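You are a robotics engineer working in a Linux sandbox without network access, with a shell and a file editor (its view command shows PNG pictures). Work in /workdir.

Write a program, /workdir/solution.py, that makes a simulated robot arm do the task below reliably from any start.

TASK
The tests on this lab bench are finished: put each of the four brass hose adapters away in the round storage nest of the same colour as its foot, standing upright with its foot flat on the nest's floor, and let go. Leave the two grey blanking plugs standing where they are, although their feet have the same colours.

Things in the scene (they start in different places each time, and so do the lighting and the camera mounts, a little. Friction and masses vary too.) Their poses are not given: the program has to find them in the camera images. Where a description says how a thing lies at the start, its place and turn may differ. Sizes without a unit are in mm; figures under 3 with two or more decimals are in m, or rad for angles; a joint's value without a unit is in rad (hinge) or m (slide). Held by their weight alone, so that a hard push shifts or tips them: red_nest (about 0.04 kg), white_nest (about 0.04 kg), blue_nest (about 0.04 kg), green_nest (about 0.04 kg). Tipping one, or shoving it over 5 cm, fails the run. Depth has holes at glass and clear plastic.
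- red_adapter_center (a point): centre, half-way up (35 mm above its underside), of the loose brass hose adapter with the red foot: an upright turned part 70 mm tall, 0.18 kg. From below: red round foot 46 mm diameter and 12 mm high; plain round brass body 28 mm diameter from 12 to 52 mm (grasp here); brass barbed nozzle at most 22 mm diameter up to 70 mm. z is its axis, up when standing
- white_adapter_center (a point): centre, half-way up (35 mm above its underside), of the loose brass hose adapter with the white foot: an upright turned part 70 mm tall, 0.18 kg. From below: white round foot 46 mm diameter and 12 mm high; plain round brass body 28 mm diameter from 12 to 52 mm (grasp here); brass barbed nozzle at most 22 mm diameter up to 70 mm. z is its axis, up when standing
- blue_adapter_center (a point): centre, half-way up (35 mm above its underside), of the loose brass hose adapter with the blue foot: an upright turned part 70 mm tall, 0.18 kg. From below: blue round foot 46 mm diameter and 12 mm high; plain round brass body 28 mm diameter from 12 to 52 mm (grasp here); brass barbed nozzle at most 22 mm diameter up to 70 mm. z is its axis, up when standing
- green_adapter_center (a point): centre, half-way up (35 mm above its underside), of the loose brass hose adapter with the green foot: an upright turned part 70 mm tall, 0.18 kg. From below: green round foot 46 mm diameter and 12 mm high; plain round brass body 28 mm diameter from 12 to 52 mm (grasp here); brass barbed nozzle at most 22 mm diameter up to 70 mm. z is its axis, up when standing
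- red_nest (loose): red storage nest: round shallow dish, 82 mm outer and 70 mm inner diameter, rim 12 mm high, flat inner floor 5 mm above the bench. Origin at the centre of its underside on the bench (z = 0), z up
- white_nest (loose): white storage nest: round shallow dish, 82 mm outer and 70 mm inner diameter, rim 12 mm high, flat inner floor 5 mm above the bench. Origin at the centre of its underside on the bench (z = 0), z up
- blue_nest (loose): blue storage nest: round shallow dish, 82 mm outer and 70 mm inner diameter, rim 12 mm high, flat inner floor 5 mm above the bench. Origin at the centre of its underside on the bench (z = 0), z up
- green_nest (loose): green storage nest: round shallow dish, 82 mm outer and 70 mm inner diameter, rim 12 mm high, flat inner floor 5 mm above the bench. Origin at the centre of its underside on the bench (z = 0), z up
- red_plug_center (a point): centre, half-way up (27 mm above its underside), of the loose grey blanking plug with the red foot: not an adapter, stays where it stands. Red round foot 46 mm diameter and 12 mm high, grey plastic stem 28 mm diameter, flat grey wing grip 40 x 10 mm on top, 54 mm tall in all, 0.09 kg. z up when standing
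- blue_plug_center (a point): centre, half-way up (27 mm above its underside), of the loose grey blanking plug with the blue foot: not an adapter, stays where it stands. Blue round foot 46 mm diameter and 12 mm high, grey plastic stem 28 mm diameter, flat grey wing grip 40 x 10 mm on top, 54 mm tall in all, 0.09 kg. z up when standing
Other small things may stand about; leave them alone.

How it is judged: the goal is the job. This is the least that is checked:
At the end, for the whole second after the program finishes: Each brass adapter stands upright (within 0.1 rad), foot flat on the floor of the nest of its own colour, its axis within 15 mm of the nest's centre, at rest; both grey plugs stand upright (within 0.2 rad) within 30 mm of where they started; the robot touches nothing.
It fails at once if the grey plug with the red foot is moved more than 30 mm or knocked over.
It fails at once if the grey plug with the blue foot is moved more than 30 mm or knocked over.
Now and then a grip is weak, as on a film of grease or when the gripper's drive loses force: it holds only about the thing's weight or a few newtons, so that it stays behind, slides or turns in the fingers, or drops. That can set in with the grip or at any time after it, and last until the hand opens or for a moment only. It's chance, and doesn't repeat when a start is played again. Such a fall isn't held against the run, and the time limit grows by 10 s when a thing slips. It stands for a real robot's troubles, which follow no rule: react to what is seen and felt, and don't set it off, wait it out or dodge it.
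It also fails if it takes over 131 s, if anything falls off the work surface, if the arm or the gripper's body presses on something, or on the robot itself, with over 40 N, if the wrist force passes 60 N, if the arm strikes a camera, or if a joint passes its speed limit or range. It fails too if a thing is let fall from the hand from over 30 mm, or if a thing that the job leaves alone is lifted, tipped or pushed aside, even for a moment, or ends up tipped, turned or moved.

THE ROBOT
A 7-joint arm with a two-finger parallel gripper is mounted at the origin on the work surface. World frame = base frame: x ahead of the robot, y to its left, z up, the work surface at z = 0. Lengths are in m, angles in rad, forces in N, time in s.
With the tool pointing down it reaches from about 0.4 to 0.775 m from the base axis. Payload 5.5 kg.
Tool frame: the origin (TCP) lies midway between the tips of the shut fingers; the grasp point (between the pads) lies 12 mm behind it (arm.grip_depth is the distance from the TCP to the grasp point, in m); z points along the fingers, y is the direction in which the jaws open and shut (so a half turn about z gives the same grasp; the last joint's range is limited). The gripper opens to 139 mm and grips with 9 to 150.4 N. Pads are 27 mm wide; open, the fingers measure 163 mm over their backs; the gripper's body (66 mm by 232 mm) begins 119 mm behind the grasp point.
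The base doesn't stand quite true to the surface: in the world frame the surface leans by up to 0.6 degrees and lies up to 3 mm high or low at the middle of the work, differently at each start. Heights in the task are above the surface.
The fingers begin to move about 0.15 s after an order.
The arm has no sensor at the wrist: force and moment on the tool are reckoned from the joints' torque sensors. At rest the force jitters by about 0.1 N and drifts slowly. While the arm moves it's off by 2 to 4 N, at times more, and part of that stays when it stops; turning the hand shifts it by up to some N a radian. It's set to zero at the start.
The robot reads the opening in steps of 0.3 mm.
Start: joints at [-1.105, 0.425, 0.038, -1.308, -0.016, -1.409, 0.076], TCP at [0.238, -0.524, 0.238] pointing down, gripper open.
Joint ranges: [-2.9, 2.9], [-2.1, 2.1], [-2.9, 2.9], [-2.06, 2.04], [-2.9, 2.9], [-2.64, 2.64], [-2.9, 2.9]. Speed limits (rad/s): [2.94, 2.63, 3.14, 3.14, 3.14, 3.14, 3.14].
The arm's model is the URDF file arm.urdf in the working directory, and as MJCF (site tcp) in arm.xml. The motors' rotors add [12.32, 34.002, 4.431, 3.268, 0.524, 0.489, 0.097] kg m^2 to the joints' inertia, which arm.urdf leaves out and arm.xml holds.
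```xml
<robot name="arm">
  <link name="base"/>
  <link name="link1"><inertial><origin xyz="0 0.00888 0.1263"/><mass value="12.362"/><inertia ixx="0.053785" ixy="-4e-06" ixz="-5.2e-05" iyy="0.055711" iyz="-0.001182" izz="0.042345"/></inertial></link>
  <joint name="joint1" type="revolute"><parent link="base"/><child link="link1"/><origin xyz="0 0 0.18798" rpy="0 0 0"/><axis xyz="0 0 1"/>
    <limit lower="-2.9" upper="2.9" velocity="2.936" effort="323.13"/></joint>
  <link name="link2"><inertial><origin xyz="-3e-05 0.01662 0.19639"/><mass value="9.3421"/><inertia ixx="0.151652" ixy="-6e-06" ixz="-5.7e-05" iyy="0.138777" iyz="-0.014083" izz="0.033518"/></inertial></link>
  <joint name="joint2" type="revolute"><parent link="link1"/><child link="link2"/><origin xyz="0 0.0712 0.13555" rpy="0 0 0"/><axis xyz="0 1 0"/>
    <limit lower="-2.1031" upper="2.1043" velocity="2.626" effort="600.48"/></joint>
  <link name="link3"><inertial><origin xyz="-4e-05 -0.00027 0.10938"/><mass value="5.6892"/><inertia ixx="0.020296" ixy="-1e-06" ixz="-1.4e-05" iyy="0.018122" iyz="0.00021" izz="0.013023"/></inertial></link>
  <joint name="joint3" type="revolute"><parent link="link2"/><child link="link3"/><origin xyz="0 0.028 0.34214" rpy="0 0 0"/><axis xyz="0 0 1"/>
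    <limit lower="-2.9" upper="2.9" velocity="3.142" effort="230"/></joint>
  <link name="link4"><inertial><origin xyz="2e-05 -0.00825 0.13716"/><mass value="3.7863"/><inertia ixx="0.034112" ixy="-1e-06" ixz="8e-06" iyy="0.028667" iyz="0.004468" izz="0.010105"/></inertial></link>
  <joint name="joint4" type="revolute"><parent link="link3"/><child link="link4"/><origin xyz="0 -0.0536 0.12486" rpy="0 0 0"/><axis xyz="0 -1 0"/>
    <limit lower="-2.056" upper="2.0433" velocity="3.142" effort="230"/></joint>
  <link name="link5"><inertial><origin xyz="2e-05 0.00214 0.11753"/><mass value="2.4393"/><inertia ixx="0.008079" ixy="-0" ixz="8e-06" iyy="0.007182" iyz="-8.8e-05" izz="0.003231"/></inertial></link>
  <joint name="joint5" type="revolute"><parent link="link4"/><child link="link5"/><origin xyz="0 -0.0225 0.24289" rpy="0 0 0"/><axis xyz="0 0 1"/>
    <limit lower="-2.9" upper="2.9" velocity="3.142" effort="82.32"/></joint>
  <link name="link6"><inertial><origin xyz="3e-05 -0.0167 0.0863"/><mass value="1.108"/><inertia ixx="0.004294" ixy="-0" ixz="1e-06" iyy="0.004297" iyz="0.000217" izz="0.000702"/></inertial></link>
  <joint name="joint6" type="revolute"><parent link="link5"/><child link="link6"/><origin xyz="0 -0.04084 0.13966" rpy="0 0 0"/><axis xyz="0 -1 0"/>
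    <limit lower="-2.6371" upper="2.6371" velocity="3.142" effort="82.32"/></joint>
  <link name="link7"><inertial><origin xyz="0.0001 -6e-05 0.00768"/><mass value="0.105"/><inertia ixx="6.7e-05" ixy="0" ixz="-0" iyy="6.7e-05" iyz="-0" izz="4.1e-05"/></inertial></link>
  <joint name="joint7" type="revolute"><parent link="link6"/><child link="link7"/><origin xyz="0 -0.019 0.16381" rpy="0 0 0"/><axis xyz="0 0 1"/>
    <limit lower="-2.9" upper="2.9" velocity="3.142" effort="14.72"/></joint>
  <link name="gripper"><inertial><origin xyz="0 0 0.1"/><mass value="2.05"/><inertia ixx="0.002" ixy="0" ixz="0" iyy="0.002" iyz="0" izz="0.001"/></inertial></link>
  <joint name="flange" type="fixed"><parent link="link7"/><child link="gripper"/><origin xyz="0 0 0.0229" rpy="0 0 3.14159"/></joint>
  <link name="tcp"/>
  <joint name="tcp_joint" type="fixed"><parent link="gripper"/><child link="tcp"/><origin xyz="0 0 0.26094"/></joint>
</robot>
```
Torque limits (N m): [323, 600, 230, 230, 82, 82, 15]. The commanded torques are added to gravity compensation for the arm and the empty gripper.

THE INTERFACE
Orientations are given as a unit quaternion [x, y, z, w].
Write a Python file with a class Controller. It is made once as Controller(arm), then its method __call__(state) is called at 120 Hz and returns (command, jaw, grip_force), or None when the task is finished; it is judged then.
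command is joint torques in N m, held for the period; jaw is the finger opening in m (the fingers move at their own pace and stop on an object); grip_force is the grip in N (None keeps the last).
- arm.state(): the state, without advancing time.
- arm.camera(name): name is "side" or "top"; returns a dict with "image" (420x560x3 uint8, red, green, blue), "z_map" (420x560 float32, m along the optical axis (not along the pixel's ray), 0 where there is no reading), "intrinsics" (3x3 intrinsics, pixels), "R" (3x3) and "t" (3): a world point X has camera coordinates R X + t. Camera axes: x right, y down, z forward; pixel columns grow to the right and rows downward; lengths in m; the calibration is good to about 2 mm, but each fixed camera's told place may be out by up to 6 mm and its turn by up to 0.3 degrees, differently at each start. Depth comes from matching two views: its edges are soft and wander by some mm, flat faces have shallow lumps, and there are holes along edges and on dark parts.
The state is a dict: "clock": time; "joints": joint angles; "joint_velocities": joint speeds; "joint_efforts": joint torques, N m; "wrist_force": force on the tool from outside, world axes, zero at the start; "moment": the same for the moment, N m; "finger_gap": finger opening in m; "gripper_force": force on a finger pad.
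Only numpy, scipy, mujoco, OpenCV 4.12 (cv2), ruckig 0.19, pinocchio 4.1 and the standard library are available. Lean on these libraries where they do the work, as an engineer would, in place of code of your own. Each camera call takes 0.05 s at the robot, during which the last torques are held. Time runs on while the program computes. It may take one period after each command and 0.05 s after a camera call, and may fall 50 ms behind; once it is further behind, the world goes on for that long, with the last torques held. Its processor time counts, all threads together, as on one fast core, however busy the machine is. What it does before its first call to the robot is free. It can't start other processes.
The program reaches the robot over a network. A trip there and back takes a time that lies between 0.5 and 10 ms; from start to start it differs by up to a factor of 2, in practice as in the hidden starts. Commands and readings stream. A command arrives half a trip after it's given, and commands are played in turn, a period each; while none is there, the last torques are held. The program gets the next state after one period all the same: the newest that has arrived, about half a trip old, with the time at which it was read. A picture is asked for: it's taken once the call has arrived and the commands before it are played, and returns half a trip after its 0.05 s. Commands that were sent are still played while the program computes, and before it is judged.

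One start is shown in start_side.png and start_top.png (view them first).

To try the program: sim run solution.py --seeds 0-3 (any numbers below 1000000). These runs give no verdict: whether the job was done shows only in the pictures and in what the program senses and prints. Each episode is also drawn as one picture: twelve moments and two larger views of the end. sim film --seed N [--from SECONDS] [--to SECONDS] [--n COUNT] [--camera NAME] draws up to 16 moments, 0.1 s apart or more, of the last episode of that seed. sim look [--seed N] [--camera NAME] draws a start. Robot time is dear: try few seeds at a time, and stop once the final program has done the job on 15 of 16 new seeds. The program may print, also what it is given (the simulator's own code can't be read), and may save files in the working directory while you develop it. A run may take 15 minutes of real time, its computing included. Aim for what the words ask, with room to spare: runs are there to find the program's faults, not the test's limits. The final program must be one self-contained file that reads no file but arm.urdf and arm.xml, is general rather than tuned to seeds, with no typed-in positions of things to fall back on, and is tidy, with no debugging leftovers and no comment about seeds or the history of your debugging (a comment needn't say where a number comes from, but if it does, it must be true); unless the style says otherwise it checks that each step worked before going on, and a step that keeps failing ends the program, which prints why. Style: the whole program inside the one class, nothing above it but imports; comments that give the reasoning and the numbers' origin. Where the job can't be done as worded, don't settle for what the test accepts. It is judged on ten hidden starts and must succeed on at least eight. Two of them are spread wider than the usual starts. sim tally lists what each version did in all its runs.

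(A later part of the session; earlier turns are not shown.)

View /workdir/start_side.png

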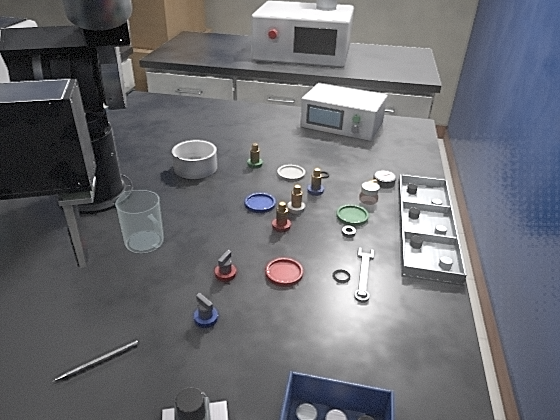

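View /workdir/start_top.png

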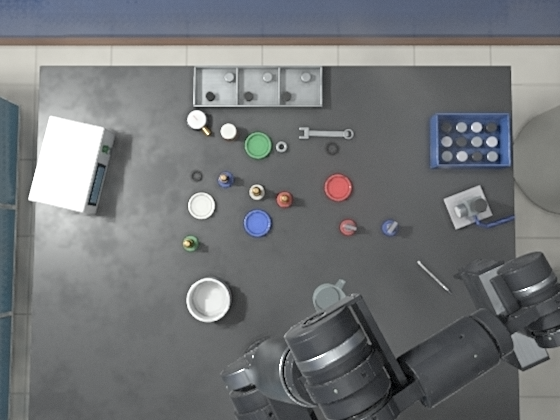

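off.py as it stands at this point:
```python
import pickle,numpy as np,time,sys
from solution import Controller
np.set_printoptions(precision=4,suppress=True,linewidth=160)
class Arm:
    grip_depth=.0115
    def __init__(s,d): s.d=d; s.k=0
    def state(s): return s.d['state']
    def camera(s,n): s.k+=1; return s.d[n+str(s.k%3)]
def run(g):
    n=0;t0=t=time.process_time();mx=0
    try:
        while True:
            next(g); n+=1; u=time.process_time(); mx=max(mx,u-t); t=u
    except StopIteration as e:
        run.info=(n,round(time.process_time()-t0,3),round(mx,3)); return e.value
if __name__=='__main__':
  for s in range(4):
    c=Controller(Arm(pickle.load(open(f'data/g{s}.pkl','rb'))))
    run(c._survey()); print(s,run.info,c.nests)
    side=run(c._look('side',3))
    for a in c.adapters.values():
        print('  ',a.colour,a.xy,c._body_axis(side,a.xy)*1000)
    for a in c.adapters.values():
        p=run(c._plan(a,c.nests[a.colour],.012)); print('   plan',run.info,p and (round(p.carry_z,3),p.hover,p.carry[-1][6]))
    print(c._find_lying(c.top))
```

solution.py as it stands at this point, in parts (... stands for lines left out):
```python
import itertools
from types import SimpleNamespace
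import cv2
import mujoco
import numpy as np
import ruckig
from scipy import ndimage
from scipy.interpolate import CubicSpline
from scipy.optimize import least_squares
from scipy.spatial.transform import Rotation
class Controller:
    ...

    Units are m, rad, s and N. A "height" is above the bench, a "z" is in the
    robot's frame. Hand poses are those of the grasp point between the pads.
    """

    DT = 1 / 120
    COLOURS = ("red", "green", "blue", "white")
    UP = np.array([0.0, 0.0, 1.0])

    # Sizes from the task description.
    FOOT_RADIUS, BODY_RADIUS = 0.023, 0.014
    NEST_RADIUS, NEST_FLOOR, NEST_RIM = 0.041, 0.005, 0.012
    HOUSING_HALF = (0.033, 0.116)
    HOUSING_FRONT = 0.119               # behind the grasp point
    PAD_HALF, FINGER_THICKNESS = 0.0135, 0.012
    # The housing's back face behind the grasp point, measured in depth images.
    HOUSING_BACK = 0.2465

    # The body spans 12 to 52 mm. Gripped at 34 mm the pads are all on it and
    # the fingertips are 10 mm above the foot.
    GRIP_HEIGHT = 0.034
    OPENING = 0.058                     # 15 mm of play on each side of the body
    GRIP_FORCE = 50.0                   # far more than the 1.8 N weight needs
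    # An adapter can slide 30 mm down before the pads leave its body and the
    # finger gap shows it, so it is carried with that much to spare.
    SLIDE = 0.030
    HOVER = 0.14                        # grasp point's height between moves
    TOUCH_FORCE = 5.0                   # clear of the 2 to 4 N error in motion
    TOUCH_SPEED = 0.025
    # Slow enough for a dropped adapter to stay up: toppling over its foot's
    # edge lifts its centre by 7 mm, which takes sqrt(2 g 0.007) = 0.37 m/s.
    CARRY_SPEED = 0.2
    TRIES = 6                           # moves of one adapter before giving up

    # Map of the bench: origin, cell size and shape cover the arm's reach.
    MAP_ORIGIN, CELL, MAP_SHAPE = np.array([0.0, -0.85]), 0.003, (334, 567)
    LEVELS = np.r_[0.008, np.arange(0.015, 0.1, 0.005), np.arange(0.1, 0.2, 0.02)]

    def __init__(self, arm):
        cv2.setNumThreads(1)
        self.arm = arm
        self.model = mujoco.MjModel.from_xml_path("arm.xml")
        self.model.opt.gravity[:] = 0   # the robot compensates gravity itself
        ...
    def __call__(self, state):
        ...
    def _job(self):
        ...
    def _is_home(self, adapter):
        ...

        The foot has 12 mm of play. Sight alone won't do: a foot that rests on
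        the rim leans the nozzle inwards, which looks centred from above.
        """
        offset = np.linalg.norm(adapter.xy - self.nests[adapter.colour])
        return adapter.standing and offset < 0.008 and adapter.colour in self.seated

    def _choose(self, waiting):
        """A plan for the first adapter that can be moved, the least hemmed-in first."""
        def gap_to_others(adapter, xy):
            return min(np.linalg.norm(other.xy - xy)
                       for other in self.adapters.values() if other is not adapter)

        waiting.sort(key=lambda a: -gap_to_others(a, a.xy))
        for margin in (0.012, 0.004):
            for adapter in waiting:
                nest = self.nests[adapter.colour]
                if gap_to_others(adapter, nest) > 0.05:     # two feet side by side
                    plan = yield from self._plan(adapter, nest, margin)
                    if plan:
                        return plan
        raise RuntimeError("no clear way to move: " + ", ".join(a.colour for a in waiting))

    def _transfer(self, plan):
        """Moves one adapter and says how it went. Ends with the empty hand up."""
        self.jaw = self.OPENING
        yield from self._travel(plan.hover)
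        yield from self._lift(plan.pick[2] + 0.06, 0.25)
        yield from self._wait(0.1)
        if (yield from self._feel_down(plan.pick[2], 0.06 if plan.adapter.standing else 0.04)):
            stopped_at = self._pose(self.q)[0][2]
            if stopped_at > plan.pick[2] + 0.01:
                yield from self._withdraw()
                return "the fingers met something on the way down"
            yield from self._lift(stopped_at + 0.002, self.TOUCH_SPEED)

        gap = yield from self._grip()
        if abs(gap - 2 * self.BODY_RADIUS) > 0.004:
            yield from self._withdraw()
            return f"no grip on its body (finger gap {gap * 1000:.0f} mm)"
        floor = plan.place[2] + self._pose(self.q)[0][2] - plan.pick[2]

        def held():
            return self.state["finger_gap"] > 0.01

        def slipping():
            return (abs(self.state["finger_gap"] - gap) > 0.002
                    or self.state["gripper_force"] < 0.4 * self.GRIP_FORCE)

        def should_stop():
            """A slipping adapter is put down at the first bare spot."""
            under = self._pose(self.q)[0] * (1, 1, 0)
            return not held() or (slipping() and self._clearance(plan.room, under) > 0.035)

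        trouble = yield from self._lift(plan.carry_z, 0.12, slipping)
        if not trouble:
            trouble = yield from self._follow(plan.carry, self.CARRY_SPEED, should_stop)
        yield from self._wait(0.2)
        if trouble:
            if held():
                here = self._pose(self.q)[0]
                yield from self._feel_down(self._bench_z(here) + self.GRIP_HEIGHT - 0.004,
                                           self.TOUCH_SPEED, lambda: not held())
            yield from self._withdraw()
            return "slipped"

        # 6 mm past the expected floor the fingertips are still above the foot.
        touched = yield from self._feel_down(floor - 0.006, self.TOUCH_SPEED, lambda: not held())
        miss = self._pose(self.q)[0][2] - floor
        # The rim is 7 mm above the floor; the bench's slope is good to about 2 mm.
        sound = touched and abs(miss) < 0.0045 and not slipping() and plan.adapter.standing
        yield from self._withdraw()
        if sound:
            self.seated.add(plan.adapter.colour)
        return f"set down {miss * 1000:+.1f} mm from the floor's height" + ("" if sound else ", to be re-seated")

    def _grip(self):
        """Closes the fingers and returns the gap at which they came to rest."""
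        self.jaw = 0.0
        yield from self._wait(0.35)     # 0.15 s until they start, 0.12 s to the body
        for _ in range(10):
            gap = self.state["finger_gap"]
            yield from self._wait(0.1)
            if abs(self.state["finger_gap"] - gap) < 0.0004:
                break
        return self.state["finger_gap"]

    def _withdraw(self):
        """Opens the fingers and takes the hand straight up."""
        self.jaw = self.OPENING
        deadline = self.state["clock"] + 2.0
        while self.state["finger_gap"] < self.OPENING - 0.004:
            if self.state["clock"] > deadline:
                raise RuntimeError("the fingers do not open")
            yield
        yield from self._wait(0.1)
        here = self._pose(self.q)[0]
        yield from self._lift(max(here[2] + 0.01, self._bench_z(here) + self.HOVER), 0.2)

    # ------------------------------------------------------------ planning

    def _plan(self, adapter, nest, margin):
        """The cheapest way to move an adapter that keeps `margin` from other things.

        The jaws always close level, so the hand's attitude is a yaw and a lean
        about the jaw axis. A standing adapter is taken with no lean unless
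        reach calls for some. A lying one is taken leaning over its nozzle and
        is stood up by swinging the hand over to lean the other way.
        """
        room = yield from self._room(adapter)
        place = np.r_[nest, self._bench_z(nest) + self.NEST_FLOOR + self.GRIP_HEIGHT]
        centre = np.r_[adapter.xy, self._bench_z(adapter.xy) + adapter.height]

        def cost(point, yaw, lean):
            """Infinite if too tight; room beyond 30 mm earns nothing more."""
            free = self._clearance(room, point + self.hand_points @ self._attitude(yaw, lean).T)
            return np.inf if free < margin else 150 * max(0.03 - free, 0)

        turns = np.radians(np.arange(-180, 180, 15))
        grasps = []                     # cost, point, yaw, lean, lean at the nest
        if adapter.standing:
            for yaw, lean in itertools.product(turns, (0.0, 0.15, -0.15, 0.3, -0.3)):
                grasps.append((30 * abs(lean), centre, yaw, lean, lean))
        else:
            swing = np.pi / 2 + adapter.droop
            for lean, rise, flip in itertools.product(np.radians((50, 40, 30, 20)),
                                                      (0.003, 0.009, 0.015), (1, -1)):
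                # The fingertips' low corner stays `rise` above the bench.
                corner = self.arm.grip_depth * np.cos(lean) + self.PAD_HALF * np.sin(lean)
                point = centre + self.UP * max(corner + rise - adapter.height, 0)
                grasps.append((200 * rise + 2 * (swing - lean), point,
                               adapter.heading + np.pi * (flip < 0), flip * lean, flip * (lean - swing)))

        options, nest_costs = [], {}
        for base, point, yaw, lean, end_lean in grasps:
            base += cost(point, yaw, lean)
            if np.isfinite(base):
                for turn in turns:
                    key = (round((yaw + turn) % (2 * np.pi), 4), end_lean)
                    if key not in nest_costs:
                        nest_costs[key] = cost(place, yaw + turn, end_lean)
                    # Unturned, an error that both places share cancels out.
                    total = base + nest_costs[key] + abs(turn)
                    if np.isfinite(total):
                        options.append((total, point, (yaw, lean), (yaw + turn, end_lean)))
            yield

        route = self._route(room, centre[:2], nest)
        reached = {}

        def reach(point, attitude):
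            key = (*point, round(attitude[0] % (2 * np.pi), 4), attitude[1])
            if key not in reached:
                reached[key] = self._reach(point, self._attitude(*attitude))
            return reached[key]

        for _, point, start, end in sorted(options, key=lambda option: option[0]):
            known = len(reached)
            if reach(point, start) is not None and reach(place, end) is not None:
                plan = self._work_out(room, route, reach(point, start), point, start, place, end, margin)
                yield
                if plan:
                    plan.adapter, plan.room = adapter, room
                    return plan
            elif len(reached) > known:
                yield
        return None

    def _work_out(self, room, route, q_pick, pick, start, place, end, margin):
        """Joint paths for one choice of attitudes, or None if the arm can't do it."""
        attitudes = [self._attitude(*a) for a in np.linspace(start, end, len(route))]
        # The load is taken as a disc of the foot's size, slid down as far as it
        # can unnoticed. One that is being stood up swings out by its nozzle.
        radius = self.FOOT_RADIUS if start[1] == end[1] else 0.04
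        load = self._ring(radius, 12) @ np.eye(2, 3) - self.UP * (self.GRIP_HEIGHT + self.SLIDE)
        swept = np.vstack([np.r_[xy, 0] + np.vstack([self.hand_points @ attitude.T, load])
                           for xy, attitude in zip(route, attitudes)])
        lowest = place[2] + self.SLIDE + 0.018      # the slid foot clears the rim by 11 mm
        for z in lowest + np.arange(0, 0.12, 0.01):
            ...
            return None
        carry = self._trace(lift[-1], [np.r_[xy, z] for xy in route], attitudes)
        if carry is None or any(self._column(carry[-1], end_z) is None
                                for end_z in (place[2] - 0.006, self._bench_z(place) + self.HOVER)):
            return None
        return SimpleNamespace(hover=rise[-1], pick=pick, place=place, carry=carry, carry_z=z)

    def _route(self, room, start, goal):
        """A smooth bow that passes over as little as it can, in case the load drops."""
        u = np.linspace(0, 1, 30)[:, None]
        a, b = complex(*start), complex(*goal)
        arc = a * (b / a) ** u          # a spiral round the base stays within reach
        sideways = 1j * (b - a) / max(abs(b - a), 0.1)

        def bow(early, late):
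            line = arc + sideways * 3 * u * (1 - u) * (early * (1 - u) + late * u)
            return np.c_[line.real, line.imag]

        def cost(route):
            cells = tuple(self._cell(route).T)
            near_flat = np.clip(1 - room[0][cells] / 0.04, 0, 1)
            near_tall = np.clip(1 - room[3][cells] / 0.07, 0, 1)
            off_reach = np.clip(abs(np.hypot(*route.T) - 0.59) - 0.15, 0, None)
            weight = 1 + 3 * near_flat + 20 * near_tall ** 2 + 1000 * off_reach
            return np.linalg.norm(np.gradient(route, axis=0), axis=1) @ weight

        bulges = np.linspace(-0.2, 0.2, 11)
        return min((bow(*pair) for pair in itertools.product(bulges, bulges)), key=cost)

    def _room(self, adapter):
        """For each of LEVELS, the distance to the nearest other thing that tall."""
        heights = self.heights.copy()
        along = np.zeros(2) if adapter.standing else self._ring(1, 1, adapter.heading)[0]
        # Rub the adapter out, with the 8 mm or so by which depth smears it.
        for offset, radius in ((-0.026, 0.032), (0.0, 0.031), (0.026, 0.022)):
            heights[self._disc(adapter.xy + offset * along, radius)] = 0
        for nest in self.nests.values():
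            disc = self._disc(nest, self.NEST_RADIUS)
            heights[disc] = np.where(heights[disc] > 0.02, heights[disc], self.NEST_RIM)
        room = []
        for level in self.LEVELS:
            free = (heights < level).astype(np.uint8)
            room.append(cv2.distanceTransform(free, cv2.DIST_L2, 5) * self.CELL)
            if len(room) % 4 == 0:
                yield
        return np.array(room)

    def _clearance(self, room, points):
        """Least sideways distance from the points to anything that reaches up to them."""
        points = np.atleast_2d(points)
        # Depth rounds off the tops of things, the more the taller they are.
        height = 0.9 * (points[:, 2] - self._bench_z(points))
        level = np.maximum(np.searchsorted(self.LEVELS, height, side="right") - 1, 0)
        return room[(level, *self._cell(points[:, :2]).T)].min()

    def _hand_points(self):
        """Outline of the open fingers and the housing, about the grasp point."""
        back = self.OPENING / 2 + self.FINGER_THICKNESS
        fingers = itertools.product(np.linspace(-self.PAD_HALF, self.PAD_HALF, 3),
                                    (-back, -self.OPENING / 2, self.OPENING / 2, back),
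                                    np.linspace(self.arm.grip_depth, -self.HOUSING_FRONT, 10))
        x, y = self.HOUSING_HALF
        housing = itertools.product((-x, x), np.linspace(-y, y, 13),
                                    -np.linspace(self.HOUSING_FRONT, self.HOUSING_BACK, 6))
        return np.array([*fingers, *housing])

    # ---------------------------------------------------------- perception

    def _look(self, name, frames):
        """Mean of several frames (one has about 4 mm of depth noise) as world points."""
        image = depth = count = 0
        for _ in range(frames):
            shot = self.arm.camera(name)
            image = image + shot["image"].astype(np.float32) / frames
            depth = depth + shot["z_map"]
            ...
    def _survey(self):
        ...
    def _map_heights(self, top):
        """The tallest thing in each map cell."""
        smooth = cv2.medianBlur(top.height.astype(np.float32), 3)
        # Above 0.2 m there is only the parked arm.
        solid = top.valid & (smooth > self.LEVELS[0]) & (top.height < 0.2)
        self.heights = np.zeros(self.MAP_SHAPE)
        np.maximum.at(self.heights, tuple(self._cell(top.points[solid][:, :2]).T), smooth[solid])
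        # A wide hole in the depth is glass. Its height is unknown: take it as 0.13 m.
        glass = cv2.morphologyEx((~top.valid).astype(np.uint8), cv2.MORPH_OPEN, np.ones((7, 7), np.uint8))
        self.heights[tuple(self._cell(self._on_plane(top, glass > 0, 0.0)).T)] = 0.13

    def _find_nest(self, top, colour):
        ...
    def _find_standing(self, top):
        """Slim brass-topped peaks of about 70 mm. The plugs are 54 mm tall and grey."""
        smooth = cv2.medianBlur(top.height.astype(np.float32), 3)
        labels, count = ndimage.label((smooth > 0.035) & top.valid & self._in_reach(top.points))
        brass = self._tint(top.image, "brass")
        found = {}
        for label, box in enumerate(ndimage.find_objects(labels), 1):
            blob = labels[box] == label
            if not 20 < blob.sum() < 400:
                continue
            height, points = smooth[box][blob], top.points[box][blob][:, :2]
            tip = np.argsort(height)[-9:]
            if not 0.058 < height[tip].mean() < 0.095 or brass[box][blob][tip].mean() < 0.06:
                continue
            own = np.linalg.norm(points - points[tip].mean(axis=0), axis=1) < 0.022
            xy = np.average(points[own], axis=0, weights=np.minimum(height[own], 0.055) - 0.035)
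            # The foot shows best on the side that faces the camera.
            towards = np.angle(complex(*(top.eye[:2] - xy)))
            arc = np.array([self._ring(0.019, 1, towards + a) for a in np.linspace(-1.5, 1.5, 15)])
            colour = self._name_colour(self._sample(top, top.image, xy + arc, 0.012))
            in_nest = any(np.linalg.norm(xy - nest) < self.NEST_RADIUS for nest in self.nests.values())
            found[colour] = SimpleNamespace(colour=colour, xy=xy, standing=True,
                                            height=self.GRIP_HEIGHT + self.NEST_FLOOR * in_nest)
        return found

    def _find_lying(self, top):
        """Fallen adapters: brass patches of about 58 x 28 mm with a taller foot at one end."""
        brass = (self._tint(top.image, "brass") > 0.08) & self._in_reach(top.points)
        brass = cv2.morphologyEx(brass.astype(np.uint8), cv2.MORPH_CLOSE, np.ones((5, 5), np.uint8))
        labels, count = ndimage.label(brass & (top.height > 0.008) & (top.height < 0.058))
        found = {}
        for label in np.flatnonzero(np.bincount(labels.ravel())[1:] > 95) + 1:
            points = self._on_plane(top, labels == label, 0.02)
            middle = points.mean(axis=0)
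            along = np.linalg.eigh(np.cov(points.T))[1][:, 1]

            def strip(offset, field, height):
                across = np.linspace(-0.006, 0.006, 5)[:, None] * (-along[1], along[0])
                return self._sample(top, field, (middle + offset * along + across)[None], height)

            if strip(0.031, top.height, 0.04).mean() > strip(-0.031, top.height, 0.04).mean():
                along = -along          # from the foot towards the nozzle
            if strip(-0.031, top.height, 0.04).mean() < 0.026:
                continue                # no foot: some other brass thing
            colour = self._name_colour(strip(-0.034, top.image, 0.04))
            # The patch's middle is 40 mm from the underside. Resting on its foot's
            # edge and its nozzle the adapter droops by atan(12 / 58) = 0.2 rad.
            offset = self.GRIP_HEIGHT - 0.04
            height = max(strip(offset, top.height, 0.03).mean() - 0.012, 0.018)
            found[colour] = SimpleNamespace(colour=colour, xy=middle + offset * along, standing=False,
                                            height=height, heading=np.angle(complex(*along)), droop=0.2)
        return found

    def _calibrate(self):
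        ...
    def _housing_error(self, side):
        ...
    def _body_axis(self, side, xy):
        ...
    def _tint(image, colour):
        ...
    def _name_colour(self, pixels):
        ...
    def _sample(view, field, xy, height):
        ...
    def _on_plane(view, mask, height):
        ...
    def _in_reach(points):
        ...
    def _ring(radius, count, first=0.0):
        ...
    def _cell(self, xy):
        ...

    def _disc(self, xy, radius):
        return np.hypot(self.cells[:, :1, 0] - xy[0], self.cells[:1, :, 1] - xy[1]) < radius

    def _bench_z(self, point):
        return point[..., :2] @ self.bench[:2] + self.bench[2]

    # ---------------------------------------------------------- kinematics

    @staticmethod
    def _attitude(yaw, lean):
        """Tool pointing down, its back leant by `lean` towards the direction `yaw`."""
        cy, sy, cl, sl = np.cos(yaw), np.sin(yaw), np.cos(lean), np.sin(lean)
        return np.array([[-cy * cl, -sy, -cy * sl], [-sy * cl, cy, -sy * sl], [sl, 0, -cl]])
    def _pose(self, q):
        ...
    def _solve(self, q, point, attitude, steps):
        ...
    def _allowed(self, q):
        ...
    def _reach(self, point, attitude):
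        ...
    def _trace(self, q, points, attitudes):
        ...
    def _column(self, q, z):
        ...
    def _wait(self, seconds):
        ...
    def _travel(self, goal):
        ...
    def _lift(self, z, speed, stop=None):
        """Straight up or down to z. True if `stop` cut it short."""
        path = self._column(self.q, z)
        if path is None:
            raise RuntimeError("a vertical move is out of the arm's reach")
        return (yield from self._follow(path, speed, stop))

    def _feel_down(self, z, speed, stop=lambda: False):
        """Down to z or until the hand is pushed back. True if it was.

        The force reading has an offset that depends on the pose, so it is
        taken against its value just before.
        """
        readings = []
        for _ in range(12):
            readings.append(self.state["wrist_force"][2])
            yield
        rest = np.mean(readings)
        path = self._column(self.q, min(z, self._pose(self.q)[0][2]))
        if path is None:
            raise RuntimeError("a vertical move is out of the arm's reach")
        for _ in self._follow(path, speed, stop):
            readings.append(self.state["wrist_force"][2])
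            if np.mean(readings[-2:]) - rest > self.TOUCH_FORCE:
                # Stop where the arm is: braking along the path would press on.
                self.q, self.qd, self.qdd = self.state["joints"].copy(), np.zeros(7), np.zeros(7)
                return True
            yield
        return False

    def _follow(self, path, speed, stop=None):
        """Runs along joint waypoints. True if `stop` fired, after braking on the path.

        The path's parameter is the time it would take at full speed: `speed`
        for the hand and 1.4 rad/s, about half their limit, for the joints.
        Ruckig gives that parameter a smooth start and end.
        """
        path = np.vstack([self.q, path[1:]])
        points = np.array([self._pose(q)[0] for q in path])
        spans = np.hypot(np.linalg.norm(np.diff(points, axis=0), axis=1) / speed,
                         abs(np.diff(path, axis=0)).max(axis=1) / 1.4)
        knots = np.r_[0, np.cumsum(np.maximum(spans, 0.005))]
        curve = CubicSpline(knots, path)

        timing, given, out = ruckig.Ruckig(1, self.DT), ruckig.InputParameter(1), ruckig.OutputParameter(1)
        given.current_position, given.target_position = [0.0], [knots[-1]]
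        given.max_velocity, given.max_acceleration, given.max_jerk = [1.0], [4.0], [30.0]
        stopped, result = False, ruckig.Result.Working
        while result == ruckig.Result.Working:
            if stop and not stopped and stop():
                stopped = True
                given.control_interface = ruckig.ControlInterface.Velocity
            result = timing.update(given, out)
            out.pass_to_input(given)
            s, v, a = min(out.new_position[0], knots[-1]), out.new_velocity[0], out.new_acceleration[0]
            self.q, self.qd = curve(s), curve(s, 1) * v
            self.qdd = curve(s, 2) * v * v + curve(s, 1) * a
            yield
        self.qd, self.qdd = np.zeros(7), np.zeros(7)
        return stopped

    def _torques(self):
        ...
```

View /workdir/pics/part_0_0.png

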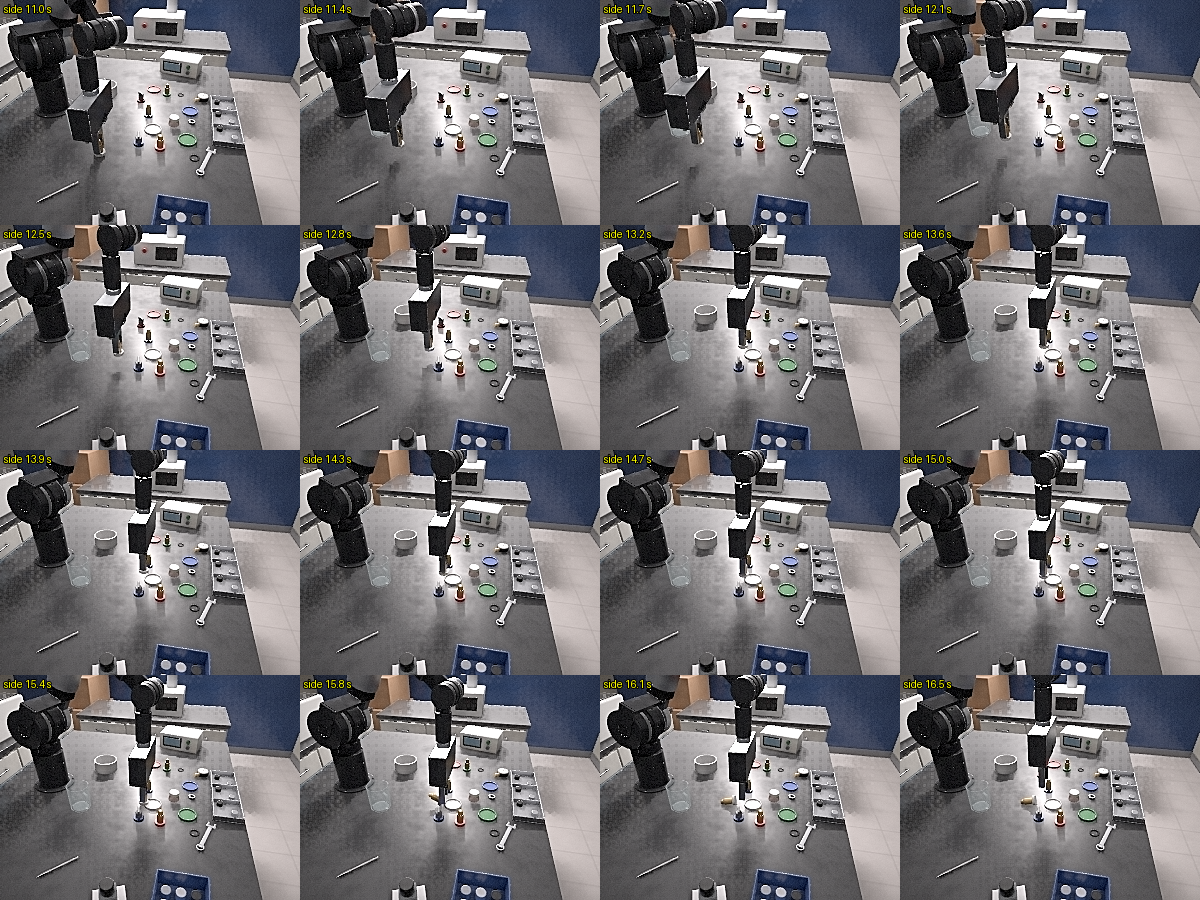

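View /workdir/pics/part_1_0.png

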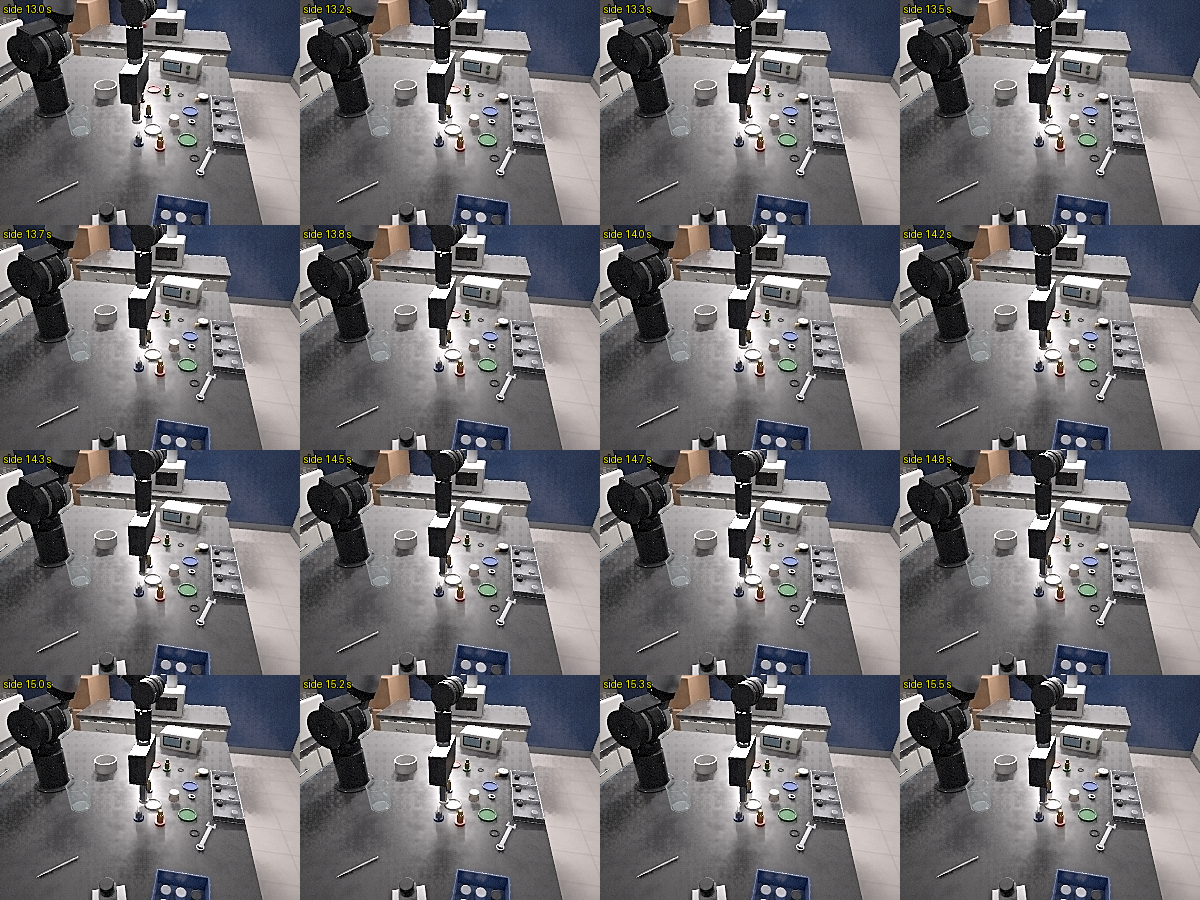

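```bash
cd /workdir; cat > ed.py <<'E'
s=open('solution.py').read()
def between(a,b,new):
    global s
    i=s.index(a); j=s.index(b,i); s=s[:i]+new+s[j:]
def rep(a,b):
    global s
    assert s.count(a)==1,a; s=s.replace(a,b)
between("    # The body spans 12 to 52","    # Slow enough for a dropped",'''    # The body spans 12 to 52 mm. Gripped at 34 mm the pads are all on it and
    # the fingertips are 10 mm above the foot. Pads that lie aslant the body
    # reach 6 mm further along it, so a fallen adapter is gripped higher.
    GRIP_HEIGHT, FALLEN_GRIP_HEIGHT = 0.034, 0.039
    # Lying on its foot's edge and its nozzle, an adapter points down by atan(12 / 58).
    DROOP = 0.2
    OPENING = 0.058                     # 15 mm of play on each side of the body
    GRIP_FORCE = 40.0                   # far more than the 1.8 N weight needs
    # An adapter can slide down until the fingertips hold only the nozzle's
    # last 5 mm, so it is carried with that much room beneath.
    SLIDE = 0.043
    HOVER = 0.14                        # grasp point's height between moves
    TOUCH_FORCE = 5.0                   # clear of the 2 to 4 N error in motion
    # Contact is stiff: the measured peak is about 1.4 N per mm/s. The hand
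    # creeps where contact is expected and feels its way where it is possible.
    CREEP_SPEED, FEEL_SPEED = 0.01, 0.025
''')
rep('''    LEVELS = np.r_[0.008, np''','''    # Obstacles are sorted into levels of height. The first holds whatever shows
    # in colour only, such as seals and spanners; depth is reliable from the second.
    LEVELS = np.r_[0.001, 0.008, np''')
between("    def _choose(self","    def _grip(self",'''    def _transfer(self, plan):
        """Makes one planned move and says how it went. Ends with the empty hand up."""
        adapter = plan.adapter
        yield from self._travel(plan.hover)
        yield from self._lift(plan.pick[2] + 0.06, 0.25)
        yield from self._wait(0.1)
        # Beside a fallen adapter the fingertips come close to the bench or a rim.
        if (yield from self._feel_down(plan.pick[2], 0 if adapter.standing else 0.012, 2 * self.FEEL_SPEED)):
            stopped_at = self._pose(self.q)[0][2]
            if stopped_at > plan.pick[2] + 0.01:
                yield from self._withdraw()
                return "the fingers met something on the way down"
            yield from self._lift(stopped_at + 0.002, self.FEEL_SPEED)

        gap = yield from self._grip()
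        if abs(gap - 2 * self.BODY_RADIUS) > 0.004:
            yield from self._withdraw()
            return f"no grip on its body (finger gap {gap * 1000:.0f} mm)"
        too_high = self._pose(self.q)[0][2] - plan.pick[2]

        def lost():
            return self.state["finger_gap"] < 0.01

        def slipping():
            return (abs(self.state["finger_gap"] - gap) > 0.002
                    or self.state["gripper_force"] < 0.6 * self.GRIP_FORCE)

        if ((yield from self._lift(plan.carry_z, 0.12, slipping))
                or (yield from self._follow(plan.carry, self.CARRY_SPEED, slipping))):
            yield from self._put_aside(plan, lost)
            return "the grip gave way"

        # 6 mm past the expected floor the fingertips are still above the foot.
        floor = plan.place[2] + too_high
        yield from self._wait(0.15)
        touched = yield from self._feel_down(floor - 0.006, 0.011, self.FEEL_SPEED, lost)
        miss = self._pose(self.q)[0][2] - floor
        # The rim is 7 mm above the floor; the bench's slope is good to about 2 mm.
        sound = touched and abs(miss) < 0.0045 and not slipping()
        yield from self._withdraw()
        if sound and adapter.standing:
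            self.seated.add(adapter.colour)
        return f"{plan.purpose}, {miss * 1000:+.1f} mm from the height expected" + ("" if sound else " (doubtful)")

    def _put_aside(self, plan, lost):
        """Sets a slipping adapter down at the nearest safe place on its route."""
        if not lost():
            here = self._pose(self.q)[0]
            now = np.linalg.norm(plan.route - here[:2], axis=1).argmin()
            stop = min(plan.stops, key=lambda index: abs(index - now))
            if np.linalg.norm(plan.route[stop] - here[:2]) > 0.002:
                stretch = plan.carry[np.linspace(now, stop, max(abs(stop - now) + 1, 2)).round().astype(int)]
                yield from self._follow(stretch, self.CARRY_SPEED, lost)
            if not lost():
                yield from self._feel_down(plan.stops[stop] - 0.006, 0.011, self.FEEL_SPEED, lost)
        yield from self._withdraw()

''')
between("    def _plan(self","    def _route(self",'''    def _choose(self, waiting):
        """A plan for the first adapter that can be moved.

        Fallen ones come first, as they may be in the way, then the least
        hemmed-in. A tight squeeze is accepted only if nothing else will do.
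        """
        def gap_to_others(adapter, xy):
            return min(np.linalg.norm(other.xy - xy)
                       for other in self.adapters.values() if other is not adapter)

        waiting.sort(key=lambda a: (a.standing, -gap_to_others(a, a.xy)))
        for margin, adapter in itertools.product((0.012, 0.003), waiting):
            nest = self.nests[adapter.colour]
            room = yield from self._room(adapter)
            if not adapter.standing:
                plan = yield from self._plan_rescue(adapter, room, margin)
            elif gap_to_others(adapter, nest) > 0.055:      # no other adapter in its nest
                # The hand leans only where the arm can't reach otherwise.
                grasps = yield from self._grasps(adapter, room, (0, 0.15, -0.15, 0.3, -0.3), margin)
                place = self._above(nest, self.NEST_FLOOR + self.GRIP_HEIGHT)
                plan = yield from self._plan("put in its nest", room, grasps, place, 0, self.TURNS, margin)
            else:
                continue
            if plan:
                plan.adapter = adapter
                return plan
        raise RuntimeError("no clear way to move: " + ", ".join(a.colour for a in waiting))

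    def _plan_rescue(self, adapter, room, margin):
        """Stands a fallen adapter up on bare bench, or else lays it where that can be done.

        The hand takes it leaning over the nozzle and swings a little over a
        quarter turn to lean the other way. Near half of that swing must come
        before the upright, or the housing would end up on the bench.
        """
        leans = np.radians((50, 40, 30))
        spots = self._bare_spots(room, adapter.xy)
        grasps = yield from self._grasps(adapter, room, leans, margin)
        for spot in spots[:5]:
            plan = yield from self._plan("stood up", room, grasps, self._above(spot, self.FALLEN_GRIP_HEIGHT),
                                         np.pi / 2 + self.DROOP, self.TURNS, margin)
            if plan:
                return plan

        # The hand leans most freely sideways to the arm, so try those headings first.
        grasps = yield from self._grasps(adapter, room, np.radians((0, -15, 15, -30)), margin)
        for bearing, spot in itertools.product(np.radians((90, -90, 60, -60, 120, -120)), spots if grasps else ()):
            laid = SimpleNamespace(xy=spot, standing=False, height=0.017,
                                   heading=np.angle(complex(*spot)) + bearing)
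            if (yield from self._grasps(laid, room, leans[:1], 0.02)):
                turn = (laid.heading - adapter.heading) % (2 * np.pi)
                place = self._above(spot, laid.height)
                plan = yield from self._plan("laid to hand", room, grasps, place, 0, (turn, turn - 2 * np.pi), margin)
                if plan:
                    return plan
        return None

    def _bare_spots(self, room, near):
        """Up to ten places well inside the arm's reach, the roomiest and nearest first."""
        merit = np.minimum(room[0], 0.07) + 0.5 * np.minimum(room[6], 0.14)
        merit -= 0.08 * np.linalg.norm(self.cells - near, axis=-1)
        usable = (room[0] > 0.045) & (abs(np.linalg.norm(self.cells, axis=-1) - 0.57) < 0.11)
        usable &= self.cells[..., 0] > 0.35         # clear of the parked arm's shadow
        spots = []
        while usable.any() and len(spots) < 10:
            spots.append(self.cells[usable][merit[usable].argmax()])
            usable &= ~self._disc(spots[-1], 0.07)
        return spots

    def _grasps(self, adapter, room, leans, margin):
        """The grasps that the arm can reach and that keep `margin` from other things.

        The jaws always close level, so the hand's attitude is a yaw and a lean
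        about the jaw axis. `sense` tells the two mirror-image grasps apart.
        """
        if adapter.standing:
            ways = [(yaw, lean, 1, 0.0, 30 * abs(lean)) for yaw in self.TURNS for lean in leans]
        else:
            ways = []
            # The fingertips' low corner stays `gap` above the bench: over a
            # spanner, or if need be over a nest's rim.
            for (rank, lean), gap, sense in itertools.product(enumerate(leans), (0.006, 0.01, 0.0135), (1, -1)):
                corner = self.arm.grip_depth * np.cos(lean) + self.PAD_HALF * abs(np.sin(lean))
                ways.append((adapter.heading + np.pi * (sense < 0), sense * lean, sense,
                             max(corner + gap - adapter.height, 0), rank + 300 * gap))
        grasps = []
        for count, (yaw, lean, sense, rise, cost) in enumerate(ways):
            point = self._above(adapter.xy, adapter.height + rise)
            cost += self._crowding(room, point, (yaw, lean), margin)
            q = self._reach(point, self._attitude(yaw, lean)) if np.isfinite(cost) else None
            if q is not None:
                grasps.append(SimpleNamespace(cost=cost, q=q, point=point, rise=rise, yaw=yaw, lean=lean, sense=sense))
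            if count % 6 == 0:
                yield
        return grasps

    def _crowding(self, room, point, attitude, margin):
        """Cost of a hand pose: infinite if too tight, nil with 30 mm of room."""
        free = self._clearance(room, point + self.hand_points @ self._attitude(*attitude).T)
        return np.inf if free < margin else 150 * max(0.03 - free, 0)

    def _plan(self, purpose, room, grasps, place, swing, turns, margin):
        """The cheapest move from a grasp to `place`, pitched by `swing` and yawed by one of `turns`."""
        options, end_costs = [], {}
        for grasp in grasps:
            point = place + self.UP * (0 if swing else grasp.rise)
            for turn in turns:
                end = (grasp.yaw + turn, grasp.lean - grasp.sense * swing)
                key = (round(end[0] % (2 * np.pi), 4), end[1], point[2])
                if key not in end_costs:
                    end_costs[key] = self._crowding(room, point, end, margin)
                    if np.isfinite(end_costs[key]) and self._reach(point, self._attitude(*end)) is None:
                        end_costs[key] = np.inf
                    if len(end_costs) % 6 == 0:
                        yield
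                if np.isfinite(end_costs[key]):
                    # Unturned, an error that both places share cancels out.
                    options.append((grasp.cost + end_costs[key] + abs(turn), grasp, point, end))
        if not options:
            return None
        route = self._route(room, grasps[0].point[:2], place[:2])
        for _, grasp, point, end in sorted(options, key=lambda option: option[0])[:60]:
            yield
            plan = self._work_out(room, route, grasp, point, end, margin, purpose == "put in its nest")
            if plan:
                plan.purpose = purpose
                return plan
        return None

    def _work_out(self, room, route, grasp, place, end, margin, upright):
        """Joint paths for one grasp and final attitude, or None if the arm can't do it."""
        attitudes = [self._attitude(*a) for a in np.linspace((grasp.yaw, grasp.lean), end, len(route))]
        # The load is taken as a disc at its lowest: the foot, or the circle
        # that a fallen adapter's ends can reach.
        load = np.c_[self._ring(self.FOOT_RADIUS if upright else 0.045, 12),
                     np.full(12, -self.GRIP_HEIGHT - self.SLIDE)]
        swept = np.vstack([np.r_[xy, 0] + np.vstack([self.hand_points @ attitude.T, load])
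                           for xy, attitude in zip(route, attitudes)])
        lowest = self._bench_z(route).max() + self.NEST_RIM + 0.003 + self.SLIDE + self.GRIP_HEIGHT
        for z in lowest + np.arange(0, 0.12, 0.01):
            if self._clearance(room, swept + self.UP * z) >= margin:
                break
        else:
            return None

        rise = self._column(grasp.q, max(z, self._bench_z(grasp.point) + self.HOVER))
        lift = self._column(grasp.q, z)
        if rise is None or lift is None:
            return None
        carry = self._trace(lift[-1], [np.r_[xy, z] for xy in route], attitudes)
        if carry is None or any(self._column(carry[-1], end_z) is None
                                for end_z in (place[2] - 0.006, self._bench_z(place) + self.HOVER)):
            return None

        # Where the load could be set down if it slips: waypoint -> the hand's z.
        stops = {0: grasp.point[2], len(route) - 1: place[2]}
        for index in range(1, len(route) - 1) if upright else ():
            point = self._above(route[index], self.GRIP_HEIGHT)
            if (room[0][tuple(self._cell(point[:2]))] > self.FOOT_RADIUS + 0.012
                    and self._clearance(room, point + self.hand_points @ attitudes[index].T) > 0.015
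                    and self._solve(carry[index], point - 0.006 * self.UP, attitudes[index], 8) is not None
                    and 0.44 < np.hypot(*route[index]) < 0.75):
                stops[index] = point[2]
        return SimpleNamespace(hover=rise[-1], pick=grasp.point, place=place, route=route,
                               carry=carry, carry_z=z, stops=stops)

''')
rep('''                    and self._solve(carry[index], point - 0.006 * self.UP, attitudes[index], 8) is not None
''','')
rep("near_tall = np.clip(1 - room[3]","near_tall = np.clip(1 - room[4]")
rep('''    UP = np.array([0.0, 0.0, 1.0])
''','''    UP = np.array([0.0, 0.0, 1.0])
    TURNS = np.radians(np.arange(-180, 180, 15))    # the yaws that plans choose from
''')
rep("((-0.026, 0.032), (0.0, 0.031), (0.026, 0.022))","((-0.03, 0.032), (0.0, 0.031), (0.022, 0.022))")
rep('''        level = np.maximum(np.searchsorted(self.LEVELS, height, side="right") - 1, 0)''',
'''        level = np.maximum(np.searchsorted(self.LEVELS, height, side="right") - 1, 1)''')
between("    def _clearance(","    # ---------------------------------------------------------- perception",'''    def _clearance(self, room, points):
        """Least sideways distance from the points to anything that reaches up to them."""
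        height = points[:, 2] - self._bench_z(points)
        # Depth rounds off the tops of tall things, so allow for a tenth more.
        height -= 0.1 * np.maximum(height - 0.015, 0)
        level = np.searchsorted(self.LEVELS, height).clip(1, len(self.LEVELS) - 1)
        return room[(level, *self._cell(points[:, :2]).T)].min()

    def _hand_points(self):
        """Outline of the open fingers, the housing and the wrist, about the grasp point."""
        back = self.OPENING / 2 + self.FINGER_THICKNESS
        fingers = itertools.product(np.linspace(-self.PAD_HALF, self.PAD_HALF, 3),
                                    (-back, -self.OPENING / 2, self.OPENING / 2, back),
                                    np.linspace(self.arm.grip_depth, -self.HOUSING_FRONT, 10))
        x, y = self.HOUSING_HALF
        housing = itertools.product((-x, x), np.linspace(-y, y, 13),
                                    -np.linspace(self.HOUSING_FRONT, self.HOUSING_BACK, 6))
        # Joint 6 is 0.436 m behind the grasp point; the radii are generous guesses.
        wrist = [(*xy, -depth) for radius, depth in ((0.04, 0.29), (0.06, 0.35), (0.09, 0.436))
                 for xy in self._ring(radius, 12)]
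        return np.array([*fingers, *housing, *wrist])

''')
rep('''        height -= 0.1 * np.maximum(height - 0.015, 0)
        level = np.searchsorted(self.LEVELS, height).clip(1, len(self.LEVELS) - 1)''',
'''        height -= 0.1 * np.maximum(height - 0.015, 0)
        level = np.maximum(np.searchsorted(self.LEVELS, height, side="right") - 1, 1)''')
rep("np.r_[0.001, 0.008, np.arange(0.015, 0.1, 0.005)","np.r_[0.001, 0.008, 0.013, np.arange(0.02, 0.1, 0.005)")
rep('''(smooth > self.LEVELS[0]) & (top.height < 0.2)
        self.heights = np.zeros(self.MAP_SHAPE)
''','''(smooth > self.LEVELS[1]) & (top.height < 0.2)
        # Flat things (and shadows) differ by over a fifth from the bench around them.
        grey = top.image.mean(axis=2)
        contrast = abs(np.log((grey + 10) / (cv2.medianBlur(grey.astype(np.uint8), 41) + 10.0)))
        self.heights = self.LEVELS[0] * (self._sample(top, contrast, self.cells, 0.0) > 0.2)
''')
between("            # The patch's middle is 40 mm","        return found\n\n    def _calibrate",'''            # The patch's middle is 39 mm from the underside, just where it is gripped.
            # Its axis is 17 mm above the bench, or more if it lies on something.
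            height = max(strip(0, top.height, 0.03).mean() - 0.012, 0.017)
            found[colour] = SimpleNamespace(colour=colour, xy=middle, standing=False,
                                            height=height, heading=np.angle(complex(*along)))
''')
rep('''    # ---------------------------------------------------------- kinematics''','''    def _above(self, xy, height):
        return np.r_[xy, self._bench_z(xy) + height]

    # ---------------------------------------------------------- kinematics''')
between("    def _feel_down(","    def _follow(",'''    def _feel_down(self, z, creep, speed, stop=lambda: False):
        """Down to z, creeping the last `creep`. True if the hand was pushed back first.

        The force reading has an offset that depends on the pose, so it is
        taken against its value just before.
        """
        readings = []
        for _ in range(12):
            readings.append(self.state["wrist_force"][2])
            yield
        rest = np.mean(readings)
        for goal, pace in ((z + creep, speed), (z, self.CREEP_SPEED)):
            if stop() or goal > self._pose(self.q)[0][2] - 0.0005:
                continue
            for _ in self._lift(goal, pace, stop):
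                readings.append(self.state["wrist_force"][2])
                if np.mean(readings[-2:]) - rest > self.TOUCH_FORCE:
                    # Stop where the arm is: braking along the path would press on.
                    self.q, self.qd, self.qdd = self.state["joints"].copy(), np.zeros(7), np.zeros(7)
                    return True
                yield
        return False

''')
open('solution.py','w').write(s)
E
python ed.py
cat > off2.py <<'E'
from off import *
import cv2
from types import SimpleNamespace as N
def load(tag,t0,t1=None):
    L,shots,shift,bench=pickle.load(open(f'data/run_{tag}.pkl','rb'))
    tops=[s[2] for s in shots if s[1]=='top' and s[0]>=t0][:5]
    d={'state':pickle.load(open('data/g0.pkl','rb'))['state']}
    class A(Arm):
        def camera(s,n): s.k+=1; return tops[s.k%5]
    c=Controller(A(d)); c.shift=shift; c.bench=bench; run(c._survey()); return c
def show(c,p=None):
    H=cv2.applyColorMap(np.clip(c.heights/.1*255,0,255).astype('u1'),cv2.COLORMAP_TURBO); H[c.heights==0]=255; H[c.heights==.001]=170
    if p is not None:
        for i,xy in enumerate(p.route): H[tuple(c._cell(xy))]=(0,160,0) if i in p.stops else (0,0,255)
    I=c._sample(c.top,c.top.image,c.cells,0.01)[...,::-1].astype('u1')
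    cv2.imwrite('m.png',cv2.resize(np.vstack([H[::-1,::-1],I[::-1,::-1]]),None,fx=2,fy=2,interpolation=0))
if __name__=='__main__':
    c=load('a',18)
    print(c.adapters['white'])
    p=run(c._choose(list(c.adapters.values()))); print(run.info,p.purpose,p.pick,p.place,p.carry_z,p.carry[[0,-1]]); show(c,p)
    # feasibility of hypothetical falls
    rng=np.random.default_rng(0); import collections; cnt=collections.Counter()
    for c in (c,load('0.0036',0)):
      a=c.adapters['white']; room=run(c._room(a))
      for k in range(30):
        while True:
            r,t=rng.uniform(.42,.76),rng.uniform(-.65,.65); xy=r*np.array([np.cos(t),np.sin(t)]); h=rng.uniform(-np.pi,np.pi)
            u=np.array([np.cos(h),np.sin(h)])
            if min(room[1][tuple(c._cell(xy+o*u))]-q for o,q in((-.03,.024),(0,.015),(.025,.012)))>0: break
        b=N(xy=xy,standing=False,height=.017,heading=h,colour='white')
        p=run(c._plan_rescue(b,room,.012)); info=run.info; m=12
        if not p: p=run(c._plan_rescue(b,room,.003)); m=3
        cnt[p and p.purpose,m]+=1
        if not p or info[1]>1: print(round(r,2),xy,round((h-t+np.pi)%(2*np.pi)-np.pi,2),p and p.purpose,info,room[1][tuple(c._cell(xy))])
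    print(cnt)
E
python off2.py
```

View /workdir/m.png

```text
Traceback (most recent call last):
  File "/workdir/off2.py", line 18, in <module>
    c=load('a',18)
  File "/workdir/off2.py", line 10, in load
    c=Controller(A(d)); c.shift=shift; c.bench=bench; run(c._survey()); return c
                                                      ~~~^^^^^^^^^^^^^
  File "/workdir/off.py", line 13, in run
    next(g); n+=1; u=time.process_time(); mx=max(mx,u-t); t=u
    ~~~~^^^
  File "/workdir/solution.py", line 497, in _survey
    raise RuntimeError("; ".join(faults))
RuntimeError: no blue nest in sight
```

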